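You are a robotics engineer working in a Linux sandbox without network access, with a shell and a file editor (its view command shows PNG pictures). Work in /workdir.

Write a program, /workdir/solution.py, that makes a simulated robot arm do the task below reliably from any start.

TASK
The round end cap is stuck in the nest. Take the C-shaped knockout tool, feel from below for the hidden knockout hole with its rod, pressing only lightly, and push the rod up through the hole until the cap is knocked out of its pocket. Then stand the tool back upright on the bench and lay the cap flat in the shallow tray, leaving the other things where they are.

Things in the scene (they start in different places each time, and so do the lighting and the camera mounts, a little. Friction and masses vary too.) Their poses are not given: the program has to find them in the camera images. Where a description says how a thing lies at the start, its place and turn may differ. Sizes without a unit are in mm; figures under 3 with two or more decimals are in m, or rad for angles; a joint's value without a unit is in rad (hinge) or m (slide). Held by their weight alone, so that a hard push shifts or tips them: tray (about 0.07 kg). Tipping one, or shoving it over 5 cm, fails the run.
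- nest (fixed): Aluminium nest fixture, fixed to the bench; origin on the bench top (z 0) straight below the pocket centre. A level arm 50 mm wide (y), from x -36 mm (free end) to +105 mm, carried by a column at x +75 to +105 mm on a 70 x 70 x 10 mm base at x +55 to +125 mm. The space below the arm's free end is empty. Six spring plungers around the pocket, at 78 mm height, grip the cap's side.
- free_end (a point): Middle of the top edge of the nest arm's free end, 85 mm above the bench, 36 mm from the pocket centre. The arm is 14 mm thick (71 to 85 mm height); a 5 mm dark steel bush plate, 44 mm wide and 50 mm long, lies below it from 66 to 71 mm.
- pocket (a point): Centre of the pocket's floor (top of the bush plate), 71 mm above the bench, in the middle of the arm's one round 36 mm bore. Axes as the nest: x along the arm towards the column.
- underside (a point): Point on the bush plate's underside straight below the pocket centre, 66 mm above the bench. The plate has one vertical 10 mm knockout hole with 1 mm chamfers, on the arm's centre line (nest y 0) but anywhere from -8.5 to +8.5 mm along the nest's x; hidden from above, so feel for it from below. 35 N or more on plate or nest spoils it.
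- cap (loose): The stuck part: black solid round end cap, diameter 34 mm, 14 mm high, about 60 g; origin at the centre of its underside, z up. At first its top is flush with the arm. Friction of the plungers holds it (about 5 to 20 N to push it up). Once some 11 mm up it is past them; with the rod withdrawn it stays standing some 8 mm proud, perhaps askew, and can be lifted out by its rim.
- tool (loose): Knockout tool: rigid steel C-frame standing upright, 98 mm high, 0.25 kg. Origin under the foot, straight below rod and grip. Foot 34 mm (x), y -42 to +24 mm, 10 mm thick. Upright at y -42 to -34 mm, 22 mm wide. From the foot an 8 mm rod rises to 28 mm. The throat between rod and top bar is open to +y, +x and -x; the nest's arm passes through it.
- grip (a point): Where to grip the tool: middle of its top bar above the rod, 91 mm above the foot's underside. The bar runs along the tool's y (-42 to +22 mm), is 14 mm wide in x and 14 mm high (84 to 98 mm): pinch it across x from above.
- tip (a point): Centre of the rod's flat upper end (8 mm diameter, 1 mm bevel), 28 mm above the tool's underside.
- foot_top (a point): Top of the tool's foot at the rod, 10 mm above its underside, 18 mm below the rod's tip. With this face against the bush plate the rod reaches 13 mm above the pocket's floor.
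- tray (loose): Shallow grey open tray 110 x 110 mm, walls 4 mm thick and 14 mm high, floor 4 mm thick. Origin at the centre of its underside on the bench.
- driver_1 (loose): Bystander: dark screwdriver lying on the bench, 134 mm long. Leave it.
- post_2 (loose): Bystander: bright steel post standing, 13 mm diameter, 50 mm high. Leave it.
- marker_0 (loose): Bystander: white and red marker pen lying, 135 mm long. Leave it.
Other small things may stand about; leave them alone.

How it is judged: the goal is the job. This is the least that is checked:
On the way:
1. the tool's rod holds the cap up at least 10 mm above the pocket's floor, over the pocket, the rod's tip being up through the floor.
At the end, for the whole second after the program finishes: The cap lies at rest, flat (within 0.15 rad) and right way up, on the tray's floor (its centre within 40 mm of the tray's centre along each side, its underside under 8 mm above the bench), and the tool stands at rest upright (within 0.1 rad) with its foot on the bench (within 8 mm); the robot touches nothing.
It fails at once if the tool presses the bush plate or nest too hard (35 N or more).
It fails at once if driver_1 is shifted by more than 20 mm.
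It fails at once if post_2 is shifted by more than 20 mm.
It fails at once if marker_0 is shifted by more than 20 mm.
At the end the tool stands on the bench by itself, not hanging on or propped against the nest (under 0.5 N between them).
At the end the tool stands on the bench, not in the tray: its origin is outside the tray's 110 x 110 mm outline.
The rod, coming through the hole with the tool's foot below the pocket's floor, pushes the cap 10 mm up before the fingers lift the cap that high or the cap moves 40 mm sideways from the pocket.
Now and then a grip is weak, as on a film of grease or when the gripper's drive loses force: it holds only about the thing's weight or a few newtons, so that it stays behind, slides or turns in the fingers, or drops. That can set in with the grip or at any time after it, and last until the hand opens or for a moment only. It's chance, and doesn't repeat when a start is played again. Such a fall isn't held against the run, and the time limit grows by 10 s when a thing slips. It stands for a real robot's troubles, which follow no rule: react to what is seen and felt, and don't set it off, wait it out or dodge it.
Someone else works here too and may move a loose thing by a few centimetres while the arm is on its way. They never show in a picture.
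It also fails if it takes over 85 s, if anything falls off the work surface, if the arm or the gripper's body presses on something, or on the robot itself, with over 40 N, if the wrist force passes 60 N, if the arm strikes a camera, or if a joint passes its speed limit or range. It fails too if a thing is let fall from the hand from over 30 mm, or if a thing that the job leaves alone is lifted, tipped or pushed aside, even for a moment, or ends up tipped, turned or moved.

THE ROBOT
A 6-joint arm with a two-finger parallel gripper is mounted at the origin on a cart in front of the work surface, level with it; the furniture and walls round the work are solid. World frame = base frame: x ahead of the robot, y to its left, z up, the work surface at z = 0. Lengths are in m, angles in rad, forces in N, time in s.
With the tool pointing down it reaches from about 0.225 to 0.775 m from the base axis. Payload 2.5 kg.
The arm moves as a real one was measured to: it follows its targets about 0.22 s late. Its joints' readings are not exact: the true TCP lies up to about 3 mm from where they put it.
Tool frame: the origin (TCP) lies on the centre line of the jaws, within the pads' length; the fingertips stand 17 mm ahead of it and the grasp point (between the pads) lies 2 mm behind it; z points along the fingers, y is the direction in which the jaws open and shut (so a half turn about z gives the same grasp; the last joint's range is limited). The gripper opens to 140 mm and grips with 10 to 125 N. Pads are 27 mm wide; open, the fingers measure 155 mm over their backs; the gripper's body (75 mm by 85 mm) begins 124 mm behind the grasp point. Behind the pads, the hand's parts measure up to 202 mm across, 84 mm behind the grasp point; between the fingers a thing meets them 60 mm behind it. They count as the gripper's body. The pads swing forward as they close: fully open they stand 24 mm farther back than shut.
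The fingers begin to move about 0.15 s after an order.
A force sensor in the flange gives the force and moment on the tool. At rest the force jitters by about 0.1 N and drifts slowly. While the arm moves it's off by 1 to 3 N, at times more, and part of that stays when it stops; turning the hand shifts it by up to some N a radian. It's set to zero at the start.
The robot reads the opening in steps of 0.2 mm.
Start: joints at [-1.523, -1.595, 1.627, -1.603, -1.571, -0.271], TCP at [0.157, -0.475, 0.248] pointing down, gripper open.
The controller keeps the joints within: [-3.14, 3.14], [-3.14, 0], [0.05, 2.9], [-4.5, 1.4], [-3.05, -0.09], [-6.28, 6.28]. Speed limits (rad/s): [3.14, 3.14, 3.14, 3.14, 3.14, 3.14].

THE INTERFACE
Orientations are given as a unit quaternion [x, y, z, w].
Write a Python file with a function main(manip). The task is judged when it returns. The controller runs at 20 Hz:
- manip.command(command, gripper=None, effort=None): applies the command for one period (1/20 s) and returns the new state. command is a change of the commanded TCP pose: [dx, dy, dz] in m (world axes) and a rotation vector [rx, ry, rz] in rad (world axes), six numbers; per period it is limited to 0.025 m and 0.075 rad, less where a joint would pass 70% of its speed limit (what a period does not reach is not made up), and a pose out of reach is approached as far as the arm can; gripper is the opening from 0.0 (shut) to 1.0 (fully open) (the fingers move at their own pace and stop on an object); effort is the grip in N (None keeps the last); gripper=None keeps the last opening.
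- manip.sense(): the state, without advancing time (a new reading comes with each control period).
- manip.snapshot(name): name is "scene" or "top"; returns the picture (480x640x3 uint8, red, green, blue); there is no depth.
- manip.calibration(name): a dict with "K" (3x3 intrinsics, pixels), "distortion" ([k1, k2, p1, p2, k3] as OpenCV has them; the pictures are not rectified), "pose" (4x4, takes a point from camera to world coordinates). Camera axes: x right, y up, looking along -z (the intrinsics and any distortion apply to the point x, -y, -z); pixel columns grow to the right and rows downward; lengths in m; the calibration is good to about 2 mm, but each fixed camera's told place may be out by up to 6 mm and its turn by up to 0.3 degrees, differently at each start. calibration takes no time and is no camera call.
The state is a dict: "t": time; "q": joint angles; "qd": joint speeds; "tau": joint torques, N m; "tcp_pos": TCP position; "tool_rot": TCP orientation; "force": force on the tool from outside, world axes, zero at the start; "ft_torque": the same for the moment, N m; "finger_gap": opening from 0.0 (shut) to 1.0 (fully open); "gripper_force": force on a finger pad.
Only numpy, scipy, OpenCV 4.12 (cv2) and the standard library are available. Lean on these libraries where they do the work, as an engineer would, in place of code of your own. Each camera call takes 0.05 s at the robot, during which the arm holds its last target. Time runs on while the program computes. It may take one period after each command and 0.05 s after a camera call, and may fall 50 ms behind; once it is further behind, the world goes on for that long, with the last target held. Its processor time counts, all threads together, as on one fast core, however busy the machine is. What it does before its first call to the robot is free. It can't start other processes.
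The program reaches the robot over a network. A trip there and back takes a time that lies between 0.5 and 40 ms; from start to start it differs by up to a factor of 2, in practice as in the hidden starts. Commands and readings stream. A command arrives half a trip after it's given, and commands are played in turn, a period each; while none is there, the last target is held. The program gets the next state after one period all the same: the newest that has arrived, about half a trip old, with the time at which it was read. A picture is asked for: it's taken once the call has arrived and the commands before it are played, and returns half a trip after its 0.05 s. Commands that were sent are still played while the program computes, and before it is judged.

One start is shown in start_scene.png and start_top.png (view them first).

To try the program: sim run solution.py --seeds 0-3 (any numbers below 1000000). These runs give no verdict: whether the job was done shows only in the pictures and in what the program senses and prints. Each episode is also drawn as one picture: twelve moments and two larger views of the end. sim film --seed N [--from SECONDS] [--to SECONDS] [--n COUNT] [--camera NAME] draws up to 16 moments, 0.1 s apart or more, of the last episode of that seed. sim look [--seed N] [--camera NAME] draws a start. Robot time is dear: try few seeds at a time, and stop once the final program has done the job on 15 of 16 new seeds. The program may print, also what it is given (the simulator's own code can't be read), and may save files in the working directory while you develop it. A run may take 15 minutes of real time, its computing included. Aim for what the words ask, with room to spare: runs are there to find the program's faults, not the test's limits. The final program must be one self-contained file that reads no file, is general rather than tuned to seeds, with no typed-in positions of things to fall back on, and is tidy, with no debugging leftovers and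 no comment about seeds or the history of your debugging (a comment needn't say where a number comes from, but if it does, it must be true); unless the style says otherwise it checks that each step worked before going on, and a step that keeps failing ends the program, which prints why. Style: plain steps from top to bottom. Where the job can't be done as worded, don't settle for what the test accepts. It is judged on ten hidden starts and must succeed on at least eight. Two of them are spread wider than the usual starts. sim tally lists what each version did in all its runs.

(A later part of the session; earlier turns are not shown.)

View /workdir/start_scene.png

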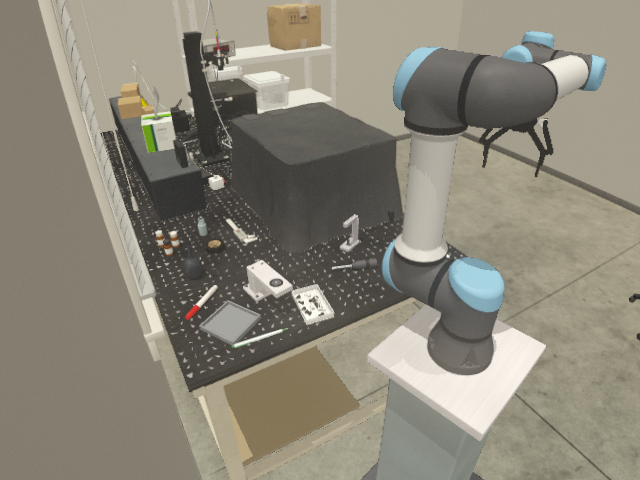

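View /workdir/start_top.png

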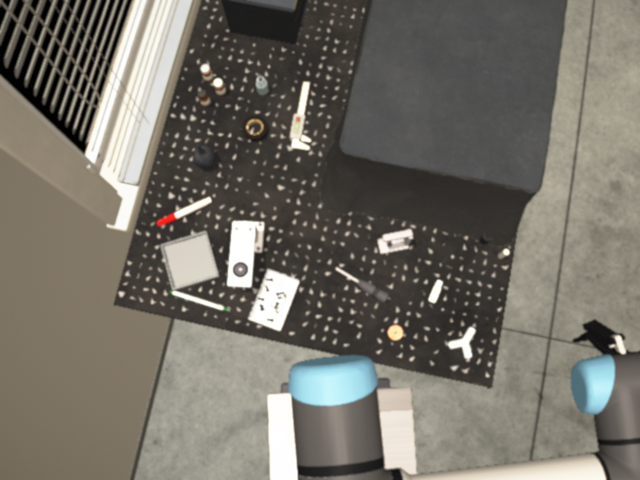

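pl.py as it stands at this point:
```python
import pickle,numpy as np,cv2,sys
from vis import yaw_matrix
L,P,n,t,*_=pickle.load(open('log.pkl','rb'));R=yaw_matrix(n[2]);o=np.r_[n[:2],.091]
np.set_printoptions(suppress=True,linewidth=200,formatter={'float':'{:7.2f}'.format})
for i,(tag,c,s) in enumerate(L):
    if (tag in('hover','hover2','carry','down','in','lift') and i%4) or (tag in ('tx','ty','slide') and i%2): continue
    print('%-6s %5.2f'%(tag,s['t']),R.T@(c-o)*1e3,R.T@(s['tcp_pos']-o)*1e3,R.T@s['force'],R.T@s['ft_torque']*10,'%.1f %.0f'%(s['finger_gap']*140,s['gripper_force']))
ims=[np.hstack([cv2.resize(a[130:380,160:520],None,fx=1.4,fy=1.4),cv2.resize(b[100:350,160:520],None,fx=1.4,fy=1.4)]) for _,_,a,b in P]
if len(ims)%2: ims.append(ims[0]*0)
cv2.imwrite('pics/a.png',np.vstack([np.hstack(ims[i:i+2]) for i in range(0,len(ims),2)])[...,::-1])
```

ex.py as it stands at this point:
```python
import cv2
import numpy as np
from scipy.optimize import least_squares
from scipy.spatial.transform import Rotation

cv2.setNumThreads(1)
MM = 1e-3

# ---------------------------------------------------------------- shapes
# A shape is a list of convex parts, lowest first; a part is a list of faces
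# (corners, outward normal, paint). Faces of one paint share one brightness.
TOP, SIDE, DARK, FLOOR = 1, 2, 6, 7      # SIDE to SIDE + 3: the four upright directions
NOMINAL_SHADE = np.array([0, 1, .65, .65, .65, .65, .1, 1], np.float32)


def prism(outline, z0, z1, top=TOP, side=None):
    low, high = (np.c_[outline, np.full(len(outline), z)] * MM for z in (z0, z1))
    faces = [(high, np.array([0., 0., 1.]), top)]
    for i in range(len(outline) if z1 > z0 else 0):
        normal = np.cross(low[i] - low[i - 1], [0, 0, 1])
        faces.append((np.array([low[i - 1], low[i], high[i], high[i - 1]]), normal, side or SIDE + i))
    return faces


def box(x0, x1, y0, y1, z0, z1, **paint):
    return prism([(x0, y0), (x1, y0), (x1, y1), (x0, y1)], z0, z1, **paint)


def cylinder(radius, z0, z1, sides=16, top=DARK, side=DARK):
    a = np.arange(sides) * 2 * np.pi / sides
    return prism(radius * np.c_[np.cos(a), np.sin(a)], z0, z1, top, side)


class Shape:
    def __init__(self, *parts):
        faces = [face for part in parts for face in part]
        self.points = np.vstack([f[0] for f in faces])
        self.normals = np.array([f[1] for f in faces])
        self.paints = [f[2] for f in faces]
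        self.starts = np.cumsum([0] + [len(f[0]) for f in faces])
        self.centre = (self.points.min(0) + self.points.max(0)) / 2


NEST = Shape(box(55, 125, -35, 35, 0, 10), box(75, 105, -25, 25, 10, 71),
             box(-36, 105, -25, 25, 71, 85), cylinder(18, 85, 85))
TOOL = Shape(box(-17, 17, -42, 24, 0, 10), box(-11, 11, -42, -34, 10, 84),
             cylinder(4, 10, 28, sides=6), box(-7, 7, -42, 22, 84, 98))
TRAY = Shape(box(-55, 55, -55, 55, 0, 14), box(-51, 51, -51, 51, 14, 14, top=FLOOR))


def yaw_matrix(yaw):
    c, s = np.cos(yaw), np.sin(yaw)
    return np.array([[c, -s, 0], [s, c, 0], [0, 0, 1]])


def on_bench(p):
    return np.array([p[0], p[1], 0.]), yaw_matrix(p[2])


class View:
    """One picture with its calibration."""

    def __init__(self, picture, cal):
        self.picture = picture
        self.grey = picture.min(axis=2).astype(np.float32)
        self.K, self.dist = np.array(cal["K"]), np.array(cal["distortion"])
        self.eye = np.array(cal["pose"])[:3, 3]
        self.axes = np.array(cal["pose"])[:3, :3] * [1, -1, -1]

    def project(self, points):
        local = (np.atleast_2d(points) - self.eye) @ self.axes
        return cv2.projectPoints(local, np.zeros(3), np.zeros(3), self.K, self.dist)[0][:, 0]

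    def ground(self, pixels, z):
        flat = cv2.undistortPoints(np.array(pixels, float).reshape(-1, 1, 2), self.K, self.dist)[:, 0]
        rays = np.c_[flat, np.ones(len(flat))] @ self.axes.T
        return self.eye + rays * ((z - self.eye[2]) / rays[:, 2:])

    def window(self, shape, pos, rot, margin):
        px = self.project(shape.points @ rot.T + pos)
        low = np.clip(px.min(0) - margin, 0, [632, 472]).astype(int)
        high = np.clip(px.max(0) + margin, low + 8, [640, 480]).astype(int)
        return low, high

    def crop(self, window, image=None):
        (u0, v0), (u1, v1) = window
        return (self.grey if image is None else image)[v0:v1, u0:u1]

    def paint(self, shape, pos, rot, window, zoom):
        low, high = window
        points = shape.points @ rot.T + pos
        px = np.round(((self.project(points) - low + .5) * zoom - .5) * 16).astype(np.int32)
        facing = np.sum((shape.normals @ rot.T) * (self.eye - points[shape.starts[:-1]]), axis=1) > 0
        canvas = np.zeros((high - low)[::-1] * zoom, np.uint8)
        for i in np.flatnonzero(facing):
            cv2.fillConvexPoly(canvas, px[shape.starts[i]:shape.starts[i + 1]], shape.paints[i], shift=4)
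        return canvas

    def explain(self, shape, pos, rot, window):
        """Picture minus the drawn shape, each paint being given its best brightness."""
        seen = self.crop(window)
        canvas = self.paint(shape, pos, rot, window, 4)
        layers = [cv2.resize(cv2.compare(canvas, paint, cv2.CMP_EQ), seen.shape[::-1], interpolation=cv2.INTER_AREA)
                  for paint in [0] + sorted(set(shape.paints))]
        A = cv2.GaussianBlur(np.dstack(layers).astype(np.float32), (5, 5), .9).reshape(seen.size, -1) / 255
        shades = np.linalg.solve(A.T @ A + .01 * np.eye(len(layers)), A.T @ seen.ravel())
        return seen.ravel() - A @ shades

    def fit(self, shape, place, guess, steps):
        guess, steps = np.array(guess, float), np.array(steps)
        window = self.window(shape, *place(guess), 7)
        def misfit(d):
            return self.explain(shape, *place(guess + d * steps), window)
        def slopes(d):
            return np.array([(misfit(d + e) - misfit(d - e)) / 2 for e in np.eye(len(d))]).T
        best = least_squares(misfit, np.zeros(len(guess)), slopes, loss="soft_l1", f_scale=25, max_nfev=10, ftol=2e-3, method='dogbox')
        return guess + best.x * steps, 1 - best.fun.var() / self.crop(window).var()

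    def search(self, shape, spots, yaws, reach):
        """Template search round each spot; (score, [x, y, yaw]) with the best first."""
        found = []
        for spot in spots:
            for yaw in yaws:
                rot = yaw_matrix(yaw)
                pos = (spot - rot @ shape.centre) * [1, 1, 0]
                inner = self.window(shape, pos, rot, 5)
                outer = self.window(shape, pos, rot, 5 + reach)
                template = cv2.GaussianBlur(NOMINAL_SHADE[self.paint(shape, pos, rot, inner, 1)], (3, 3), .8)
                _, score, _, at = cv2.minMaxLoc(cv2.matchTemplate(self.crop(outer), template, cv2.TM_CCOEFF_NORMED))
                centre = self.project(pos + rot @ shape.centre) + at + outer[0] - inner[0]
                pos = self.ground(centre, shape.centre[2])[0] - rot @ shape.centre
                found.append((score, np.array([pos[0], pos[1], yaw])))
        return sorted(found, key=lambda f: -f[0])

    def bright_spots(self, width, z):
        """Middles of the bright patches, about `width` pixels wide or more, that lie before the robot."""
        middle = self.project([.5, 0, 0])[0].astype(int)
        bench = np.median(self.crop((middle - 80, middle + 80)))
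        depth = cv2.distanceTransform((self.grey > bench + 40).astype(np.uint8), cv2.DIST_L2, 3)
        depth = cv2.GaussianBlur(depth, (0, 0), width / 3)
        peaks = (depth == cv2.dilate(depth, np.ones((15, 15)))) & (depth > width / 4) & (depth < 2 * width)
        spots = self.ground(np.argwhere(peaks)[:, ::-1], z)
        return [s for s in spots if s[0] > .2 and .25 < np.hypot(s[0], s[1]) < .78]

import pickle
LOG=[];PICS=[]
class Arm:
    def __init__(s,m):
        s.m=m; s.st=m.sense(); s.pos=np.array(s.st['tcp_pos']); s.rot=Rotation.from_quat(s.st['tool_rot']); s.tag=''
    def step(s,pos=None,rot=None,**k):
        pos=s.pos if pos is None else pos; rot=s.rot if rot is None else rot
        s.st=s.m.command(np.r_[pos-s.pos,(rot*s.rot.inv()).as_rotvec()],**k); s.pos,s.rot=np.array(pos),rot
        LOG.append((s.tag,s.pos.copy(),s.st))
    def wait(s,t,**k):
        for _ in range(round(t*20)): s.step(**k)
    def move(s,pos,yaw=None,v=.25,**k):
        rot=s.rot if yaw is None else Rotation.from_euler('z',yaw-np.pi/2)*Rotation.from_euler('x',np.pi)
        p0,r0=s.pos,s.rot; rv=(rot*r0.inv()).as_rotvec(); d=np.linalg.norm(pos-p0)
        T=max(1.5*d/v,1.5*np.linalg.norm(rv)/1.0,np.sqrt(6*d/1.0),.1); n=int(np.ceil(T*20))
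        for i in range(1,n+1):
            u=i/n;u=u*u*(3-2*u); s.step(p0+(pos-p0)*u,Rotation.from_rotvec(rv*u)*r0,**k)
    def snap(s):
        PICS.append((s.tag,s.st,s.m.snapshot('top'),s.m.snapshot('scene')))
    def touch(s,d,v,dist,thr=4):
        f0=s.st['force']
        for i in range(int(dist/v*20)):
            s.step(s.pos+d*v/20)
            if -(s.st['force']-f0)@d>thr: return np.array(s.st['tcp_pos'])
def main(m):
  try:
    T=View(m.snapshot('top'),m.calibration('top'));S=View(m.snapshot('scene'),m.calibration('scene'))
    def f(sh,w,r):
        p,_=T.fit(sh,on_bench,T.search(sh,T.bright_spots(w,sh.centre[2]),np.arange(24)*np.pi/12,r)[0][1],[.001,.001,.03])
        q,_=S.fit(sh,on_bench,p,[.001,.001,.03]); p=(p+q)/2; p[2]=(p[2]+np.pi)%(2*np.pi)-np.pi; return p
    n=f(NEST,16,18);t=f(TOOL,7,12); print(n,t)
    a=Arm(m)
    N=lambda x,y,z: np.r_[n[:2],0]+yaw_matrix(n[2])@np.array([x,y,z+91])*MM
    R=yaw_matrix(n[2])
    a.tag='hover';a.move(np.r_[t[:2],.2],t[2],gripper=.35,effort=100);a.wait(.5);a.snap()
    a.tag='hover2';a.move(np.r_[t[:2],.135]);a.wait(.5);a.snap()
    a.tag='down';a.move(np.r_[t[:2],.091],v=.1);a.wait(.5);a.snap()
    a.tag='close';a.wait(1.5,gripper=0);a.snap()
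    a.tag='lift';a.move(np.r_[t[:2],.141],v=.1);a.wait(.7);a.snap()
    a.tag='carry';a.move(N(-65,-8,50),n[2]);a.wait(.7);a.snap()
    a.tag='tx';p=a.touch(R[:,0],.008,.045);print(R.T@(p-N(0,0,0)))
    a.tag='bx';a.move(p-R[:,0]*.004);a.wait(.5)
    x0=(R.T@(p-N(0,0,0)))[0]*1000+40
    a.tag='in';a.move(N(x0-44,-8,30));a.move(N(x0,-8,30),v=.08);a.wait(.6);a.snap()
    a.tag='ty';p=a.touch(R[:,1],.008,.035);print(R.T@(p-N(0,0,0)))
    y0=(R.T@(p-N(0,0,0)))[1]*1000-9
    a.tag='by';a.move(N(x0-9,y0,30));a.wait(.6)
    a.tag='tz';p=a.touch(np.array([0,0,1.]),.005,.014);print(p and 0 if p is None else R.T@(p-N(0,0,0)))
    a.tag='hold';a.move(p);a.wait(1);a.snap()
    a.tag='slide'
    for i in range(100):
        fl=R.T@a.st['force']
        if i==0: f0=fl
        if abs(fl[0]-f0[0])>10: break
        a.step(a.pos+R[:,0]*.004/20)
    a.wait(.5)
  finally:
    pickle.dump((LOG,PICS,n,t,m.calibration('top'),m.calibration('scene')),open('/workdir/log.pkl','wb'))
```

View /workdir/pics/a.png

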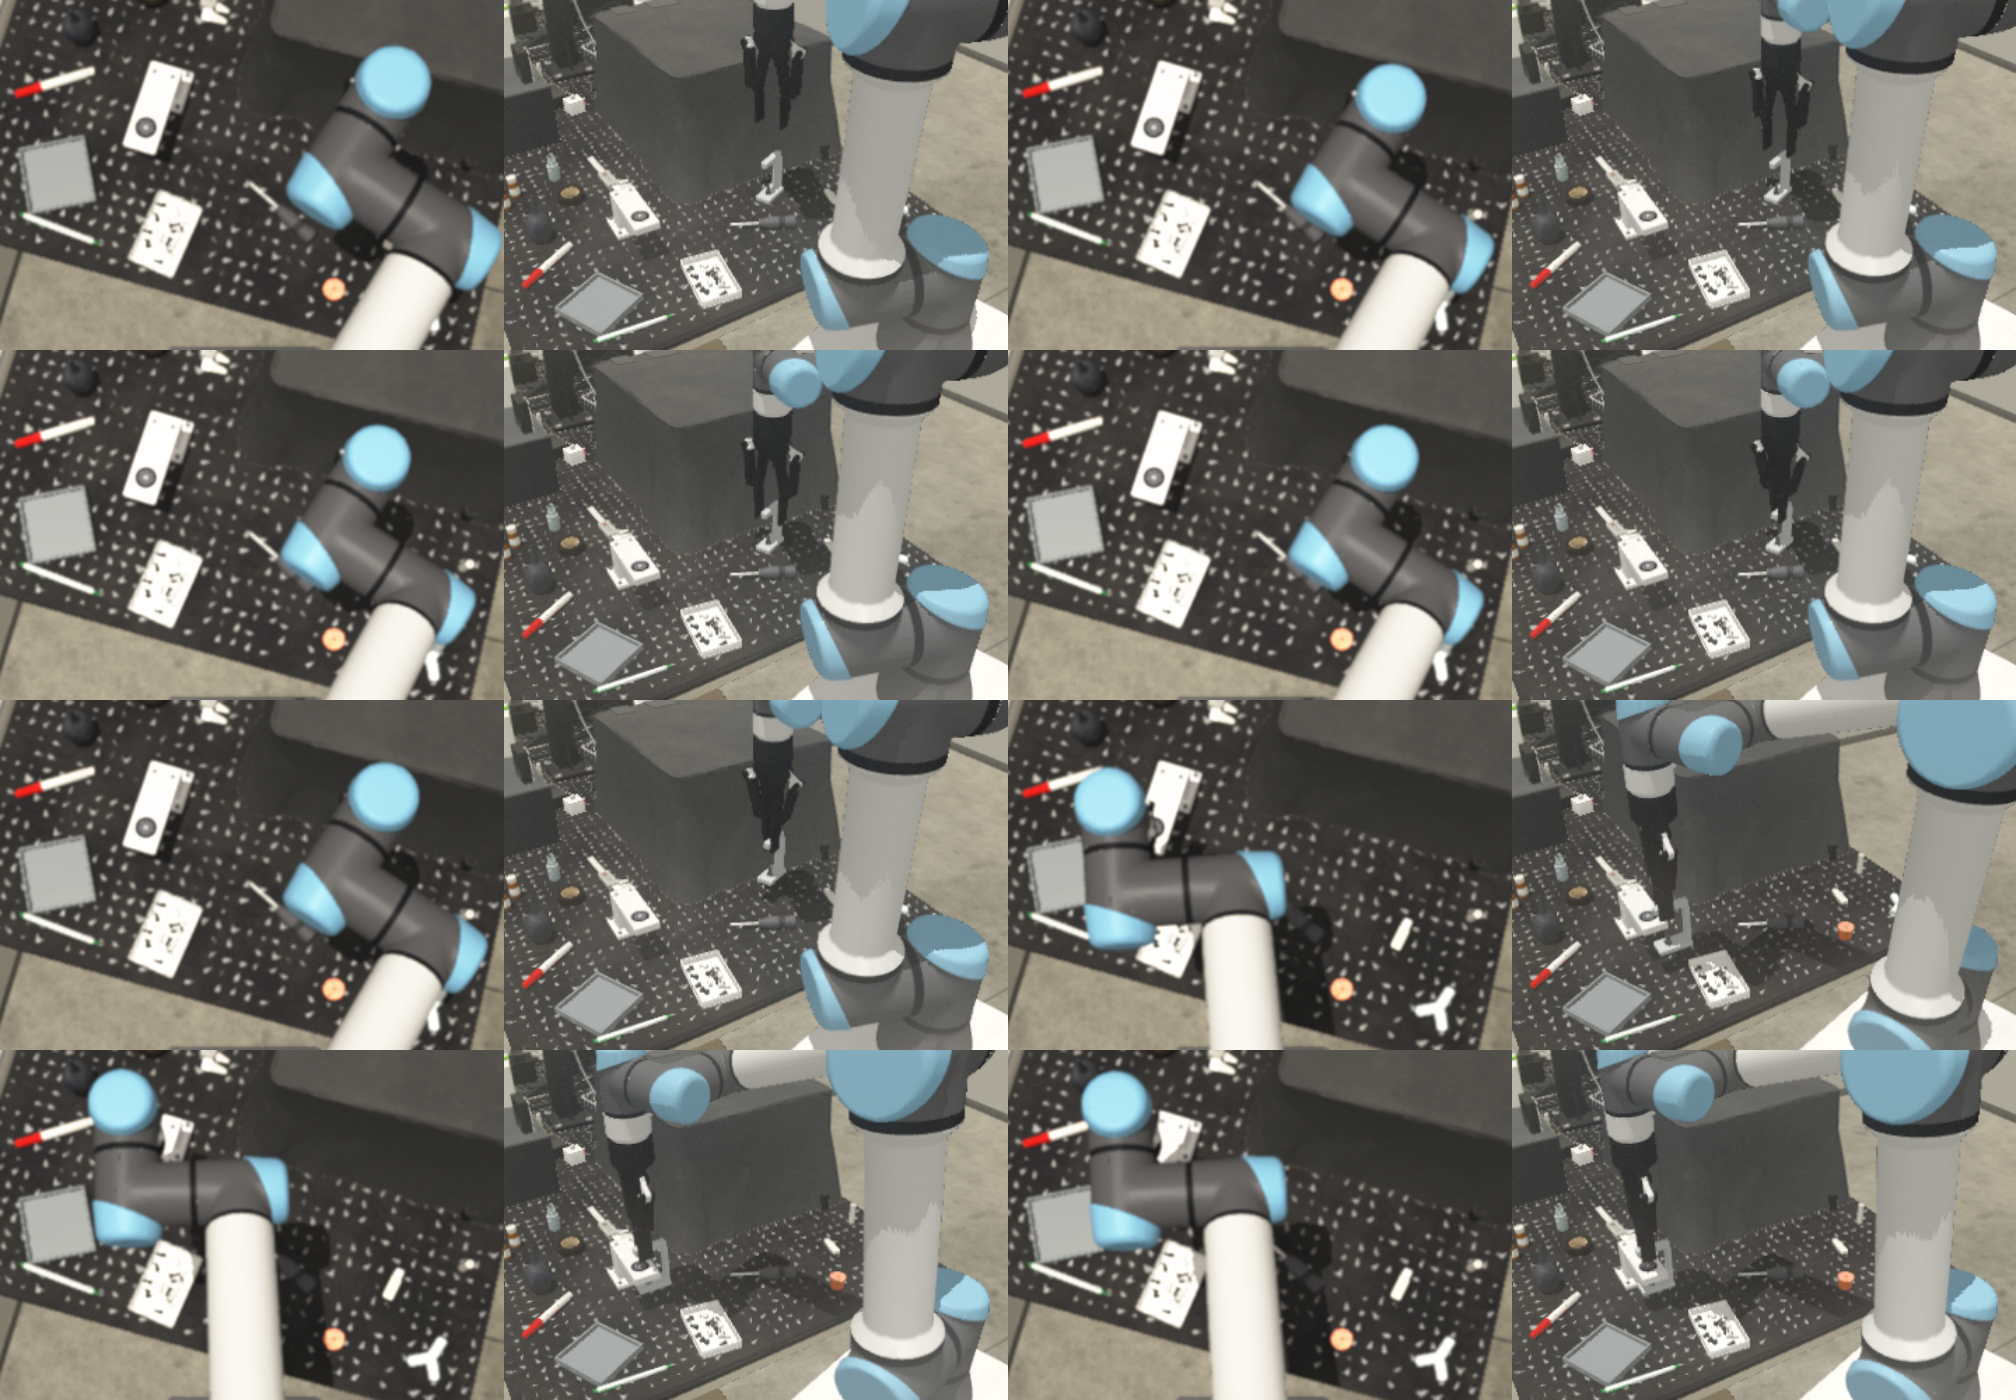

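```bash
cd /workdir; python3 - <<'E'
s=open('ex.py').read()
i=s.index("    a.tag='hover';"); j=s.index("  finally:")
s=s[:i]+'''    a.tag='hover';a.move(np.r_[t[0]-.08,t[1],.25],t[2],gripper=.3,effort=100);a.wait(.3);a.snap()
    a.move(np.r_[t[:2],.25]);a.wait(.5);a.snap()
    a.tag='d';p=a.touch(np.array([0,0,-1.]),.02,.159,3);print(p)
    if p is not None: a.move(p+[0,0,.003])
    a.wait(.3);a.snap()
    a.tag='out';a.move(np.r_[t[0]-.03,t[1],a.pos[2]+.04]);a.move(np.r_[t[0]-.03,t[1],.125]);a.wait(.5)
    a.tag='x';p=a.touch(yaw_matrix(t[2])[:,0],.012,.06,3);print(p)
    if p is not None: a.move(p-[0.003,0,0])
    a.snap()
'''+s[j:]
open('ex2.py','w').write(s)
E
sim run ex2.py --seeds 12; python3 pl.py | awk 'NR%4==0' | tail -90
```

View /workdir/pics/a.png

```text
seed 12: ran (17.37 s, 0.5 s of it while the program computed)
  peaks (forces smoothed over 0.04 s; joint_speed as a share of its limit): {'wrist_N': 26.6, 'joint_speed': 0.24}
  printed:
    [ 0.5670402   0.19296298 -0.2007831 ] [ 0.4956609  -0.24388326 -0.03355214]
    [ 0.49554044 -0.24394502  0.1312839 ]
    [ 0.49248809 -0.2447888   0.12498542]
seed 12 drawn, picture: /workdir/pics/film_22_12.png
1 run
hover   1.32 [-221.53 -672.80  157.61] [-248.08 -708.73  157.37] [   0.00   -0.42    0.22] [  -0.40   -0.03   -0.13] 42.0 0
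hover   2.12 [-108.59 -521.66  158.59] [-143.35 -569.97  158.31] [  -0.51    0.94   -0.99] [   0.10   -0.29    0.05] 42.0 0
hover   2.92 [ -61.21 -458.26  159.00] [ -64.63 -463.04  158.99] [  -0.37    1.26   -0.33] [   0.19   -0.58    0.23] 42.0 0
hover   3.90 [  16.04 -442.54  159.00] [ -14.71 -449.20  159.37] [  -1.55    1.32   -0.81] [  -0.26   -0.77    0.25] 42.0 0
d       4.73 [  17.18 -442.31  157.00] [  17.15 -442.31  159.00] [  -1.57    1.12   -0.26] [  -0.41   -0.52    0.27] 42.0 0
d       4.93 [  17.18 -442.31  153.00] [  17.19 -442.32  157.49] [  -1.33    0.77    0.35] [  -0.14   -0.63    0.21] 42.0 0
d       5.13 [  17.18 -442.31  149.00] [  17.19 -442.31  154.04] [  -0.90    0.54    0.17] [  -0.32   -0.49    0.18] 42.0 0
d       5.33 [  17.18 -442.31  145.00] [  17.19 -442.30  150.14] [  -0.98    0.53   -0.04] [  -0.20   -0.45    0.23] 42.0 0
d       5.53 [  17.18 -442.31  141.00] [  17.19 -442.30  146.15] [  -0.60    0.63    0.02] [  -0.17   -0.47    0.13] 42.0 0
d       5.73 [  17.18 -442.31  137.00] [  17.18 -442.31  142.15] [  -0.88    0.78   -0.31] [  -0.37   -0.36    0.32] 42.0 0
d       5.93 [  17.18 -442.31  133.00] [  17.19 -442.31  138.15] [  -0.54    0.89    0.54] [  -0.37   -0.43    0.30] 42.0 0
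d       6.13 [  17.18 -442.31  129.00] [  17.19 -442.31  134.15] [  -0.54    0.65    0.63] [  -0.49   -0.51    0.29] 42.0 0
d       6.33 [  17.18 -442.31  125.00] [  17.19 -442.30  130.15] [  -0.52    0.21   -0.09] [  -0.15   -0.23    0.11] 42.0 0
d       6.53 [  17.18 -442.31  121.00] [  17.19 -442.31  126.15] [  -0.88    0.43    0.16] [  -0.08   -0.47    0.02] 42.0 0
d       6.73 [  17.18 -442.31  117.00] [  17.19 -442.31  122.15] [  -0.48    0.68    1.08] [  -0.36   -0.53    0.33] 42.0 0
d       6.93 [  17.18 -442.31  113.00] [  17.19 -442.30  118.15] [  -0.41    1.31    0.71] [  -0.43   -0.45    0.33] 42.0 0
d       7.13 [  17.18 -442.31  109.00] [  17.19 -442.31  114.16] [  -0.79    0.66    0.85] [  -0.32   -0.43    0.13] 42.0 0
d       7.33 [  17.18 -442.31  105.00] [  17.19 -442.31  110.15] [  -1.21    0.19    0.59] [  -0.18   -0.72    0.06] 42.0 0
d       7.53 [  17.18 -442.31  101.00] [  17.19 -442.31  106.15] [  -0.70    0.52    0.59] [  -0.21   -0.64    0.03] 42.0 0
d       7.73 [  17.18 -442.31   97.00] [  17.19 -442.30  102.15] [  -1.03    0.18    0.51] [  -0.21   -0.69    0.00] 42.0 0
d       7.93 [  17.18 -442.31   93.00] [  17.19 -442.31   98.15] [  -0.56    0.56    0.54] [  -0.11   -0.48    0.20] 42.0 0
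d       8.13 [  17.18 -442.31   89.00] [  17.19 -442.31   94.15] [  -0.89    0.77    0.13] [  -0.33   -0.40    0.19] 42.0 0
d       8.33 [  17.18 -442.31   85.00] [  17.19 -442.31   90.15] [  -0.90    0.09   -0.09] [  -0.05   -0.50    0.00] 42.0 0
d       8.53 [  17.18 -442.31   81.00] [  17.19 -442.30   86.15] [  -0.75    0.86    0.03] [  -0.44   -0.35    0.26] 42.0 0
d       8.73 [  17.18 -442.31   77.00] [  17.19 -442.31   82.15] [  -0.99    1.14    0.63] [  -0.52   -0.70    0.30] 42.0 0
d       8.93 [  17.18 -442.31   73.00] [  17.19 -442.31   78.15] [  -1.01    0.60    0.66] [  -0.38   -0.72    0.33] 42.0 0
d       9.13 [  17.18 -442.31   69.00] [  17.19 -442.31   74.15] [  -0.21    0.73    0.59] [  -0.58   -0.62    0.37] 42.0 0
d       9.33 [  17.18 -442.31   65.00] [  17.18 -442.30   70.15] [  -0.89    0.27    0.93] [  -0.20   -0.55    0.13] 42.0 0
d       9.53 [  17.18 -442.31   61.00] [  17.19 -442.31   66.15] [  -0.66    0.14    0.34] [  -0.11   -0.53    0.04] 42.0 0
d       9.73 [  17.18 -442.31   57.00] [  17.19 -442.30   62.15] [  -1.02    0.54    0.75] [  -0.28   -0.77    0.14] 42.0 0
d       9.93 [  17.18 -442.31   53.00] [  17.19 -442.31   58.15] [  -1.10    0.60    0.66] [  -0.32   -0.52    0.21] 42.0 0
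d      10.13 [  17.18 -442.31   49.00] [  17.19 -442.31   54.15] [  -0.60    0.89   -0.14] [  -0.39   -0.25    0.36] 42.0 0
d      10.33 [  17.18 -442.31   45.00] [  17.19 -442.31   50.15] [  -0.12    0.81    0.06] [  -0.31   -0.27    0.28] 42.0 0
d      10.53 [  17.18 -442.31   41.00] [  17.19 -442.31   46.15] [  -0.94    0.51    0.70] [  -0.16   -0.57    0.08] 42.0 0
d      10.73 [  17.18 -442.31   37.00] [  17.18 -442.30   42.15] [  -1.47    0.24    0.98] [  -0.19    0.37    0.10] 42.0 0
d      10.93 [  17.14 -442.34   37.92] [  16.88 -442.56   38.65] [ -18.27    1.11   11.89] [   1.80   26.06    0.32] 42.0 0
d      11.13 [  17.07 -442.39   43.28] [  16.42 -442.42   38.15] [  -8.67    1.24    0.80] [   1.30   13.75    0.43] 42.0 0
d      11.33 [  17.07 -442.39   43.28] [  17.12 -442.41   42.02] [  -1.40    0.42    0.10] [  -0.07   -0.34   -0.03] 42.0 0
out    11.72 [  11.72 -443.47   50.59] [  16.99 -442.40   43.31] [  -0.66    0.80    0.35] [  -0.26   -0.76    0.22] 42.0 0
out    11.92 [  -3.42 -446.52   71.26] [  12.52 -443.27   49.25] [  -0.05    1.58   -0.59] [  -0.40   -0.84    0.40] 42.0 0
out    12.12 [ -12.22 -448.29   83.28] [   0.64 -445.84   65.89] [  -0.75    0.86   -0.04] [  -0.17    0.14    0.05] 42.0 0
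out    12.32 [ -12.22 -448.29   68.47] [  -8.81 -447.82   78.57] [  -0.80    0.68    0.84] [  -0.29    0.20    0.22] 42.0 0
out    12.52 [ -12.22 -448.29   43.00] [ -11.40 -448.32   70.88] [  -0.74    0.80    0.93] [  -0.22   -0.34    0.14] 42.0 0
out    12.72 [ -12.22 -448.29   34.00] [ -11.96 -448.37   50.01] [  -1.54    1.32   -0.72] [  -0.44   -0.65    0.25] 42.0 0
out    12.92 [ -12.22 -448.29   34.00] [ -12.19 -448.29   37.44] [  -0.71    0.60    0.27] [  -0.36   -0.59    0.24] 42.0 0
out    13.12 [ -12.22 -448.29   34.00] [ -12.23 -448.28   34.59] [  -1.16    1.14    0.43] [  -0.43   -0.65    0.28] 42.0 0
x      13.32 [ -10.44 -447.99   34.00] [ -12.16 -448.24   34.10] [  -1.35    1.36    0.37] [  -0.42   -0.74    0.44] 42.0 0
x      13.52 [  -8.08 -447.59   34.00] [ -10.86 -448.06   34.02] [  -1.44    0.72    0.40] [  -0.43   -0.79    0.26] 42.0 0
x      13.72 [  -5.71 -447.19   34.00] [  -8.71 -447.70   34.01] [  -1.60    0.29    0.30] [  -0.19   -0.64    0.14] 42.0 0
x      13.92 [  -3.35 -446.79   34.00] [  -6.38 -447.30   34.00] [  -1.07    0.77    0.88] [  -0.32   -0.72    0.20] 42.0 0
x      14.12 [  -0.98 -446.39   34.00] [  -4.02 -446.91   34.00] [  -0.82    0.74    0.56] [  -0.30   -0.66    0.19] 42.0 0
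x      14.32 [   1.39 -445.99   34.00] [  -1.66 -446.51   34.00] [  -1.72    0.72    0.44] [  -0.37   -0.69    0.24] 42.0 0
x      14.52 [   3.75 -445.59   34.00] [   0.71 -446.11   34.00] [  -1.44    0.34    0.47] [  -0.13   -0.73    0.00] 42.0 0
x      14.72 [   6.12 -445.19   34.00] [   3.07 -445.71   34.00] [  -1.02    0.89    0.03] [  -0.24   -0.53    0.19] 42.0 0
x      14.92 [   8.49 -444.79   34.00] [   5.44 -445.31   34.00] [  -1.38    0.23    0.17] [  -0.21   -0.69    0.13] 42.0 0
x      15.12 [  10.85 -444.39   34.00] [   7.81 -444.91   34.00] [  -1.20    0.48   -0.23] [  -0.10   -0.47   -0.02] 42.0 0
x      15.32 [  13.22 -443.99   34.00] [  10.17 -444.51   34.00] [  -1.17    0.24   -0.06] [  -0.09   -0.43    0.03] 42.0 0
x      15.52 [  15.59 -443.60   34.00] [  12.54 -444.11   34.00] [  -1.32    0.77    0.05] [  -0.33   -0.62    0.22] 42.0 0
x      15.72 [  16.42 -443.47   34.00] [  14.48 -443.81   33.94] [ -14.78    0.41    3.83] [  -1.10   22.67   -0.00] 42.0 0
```

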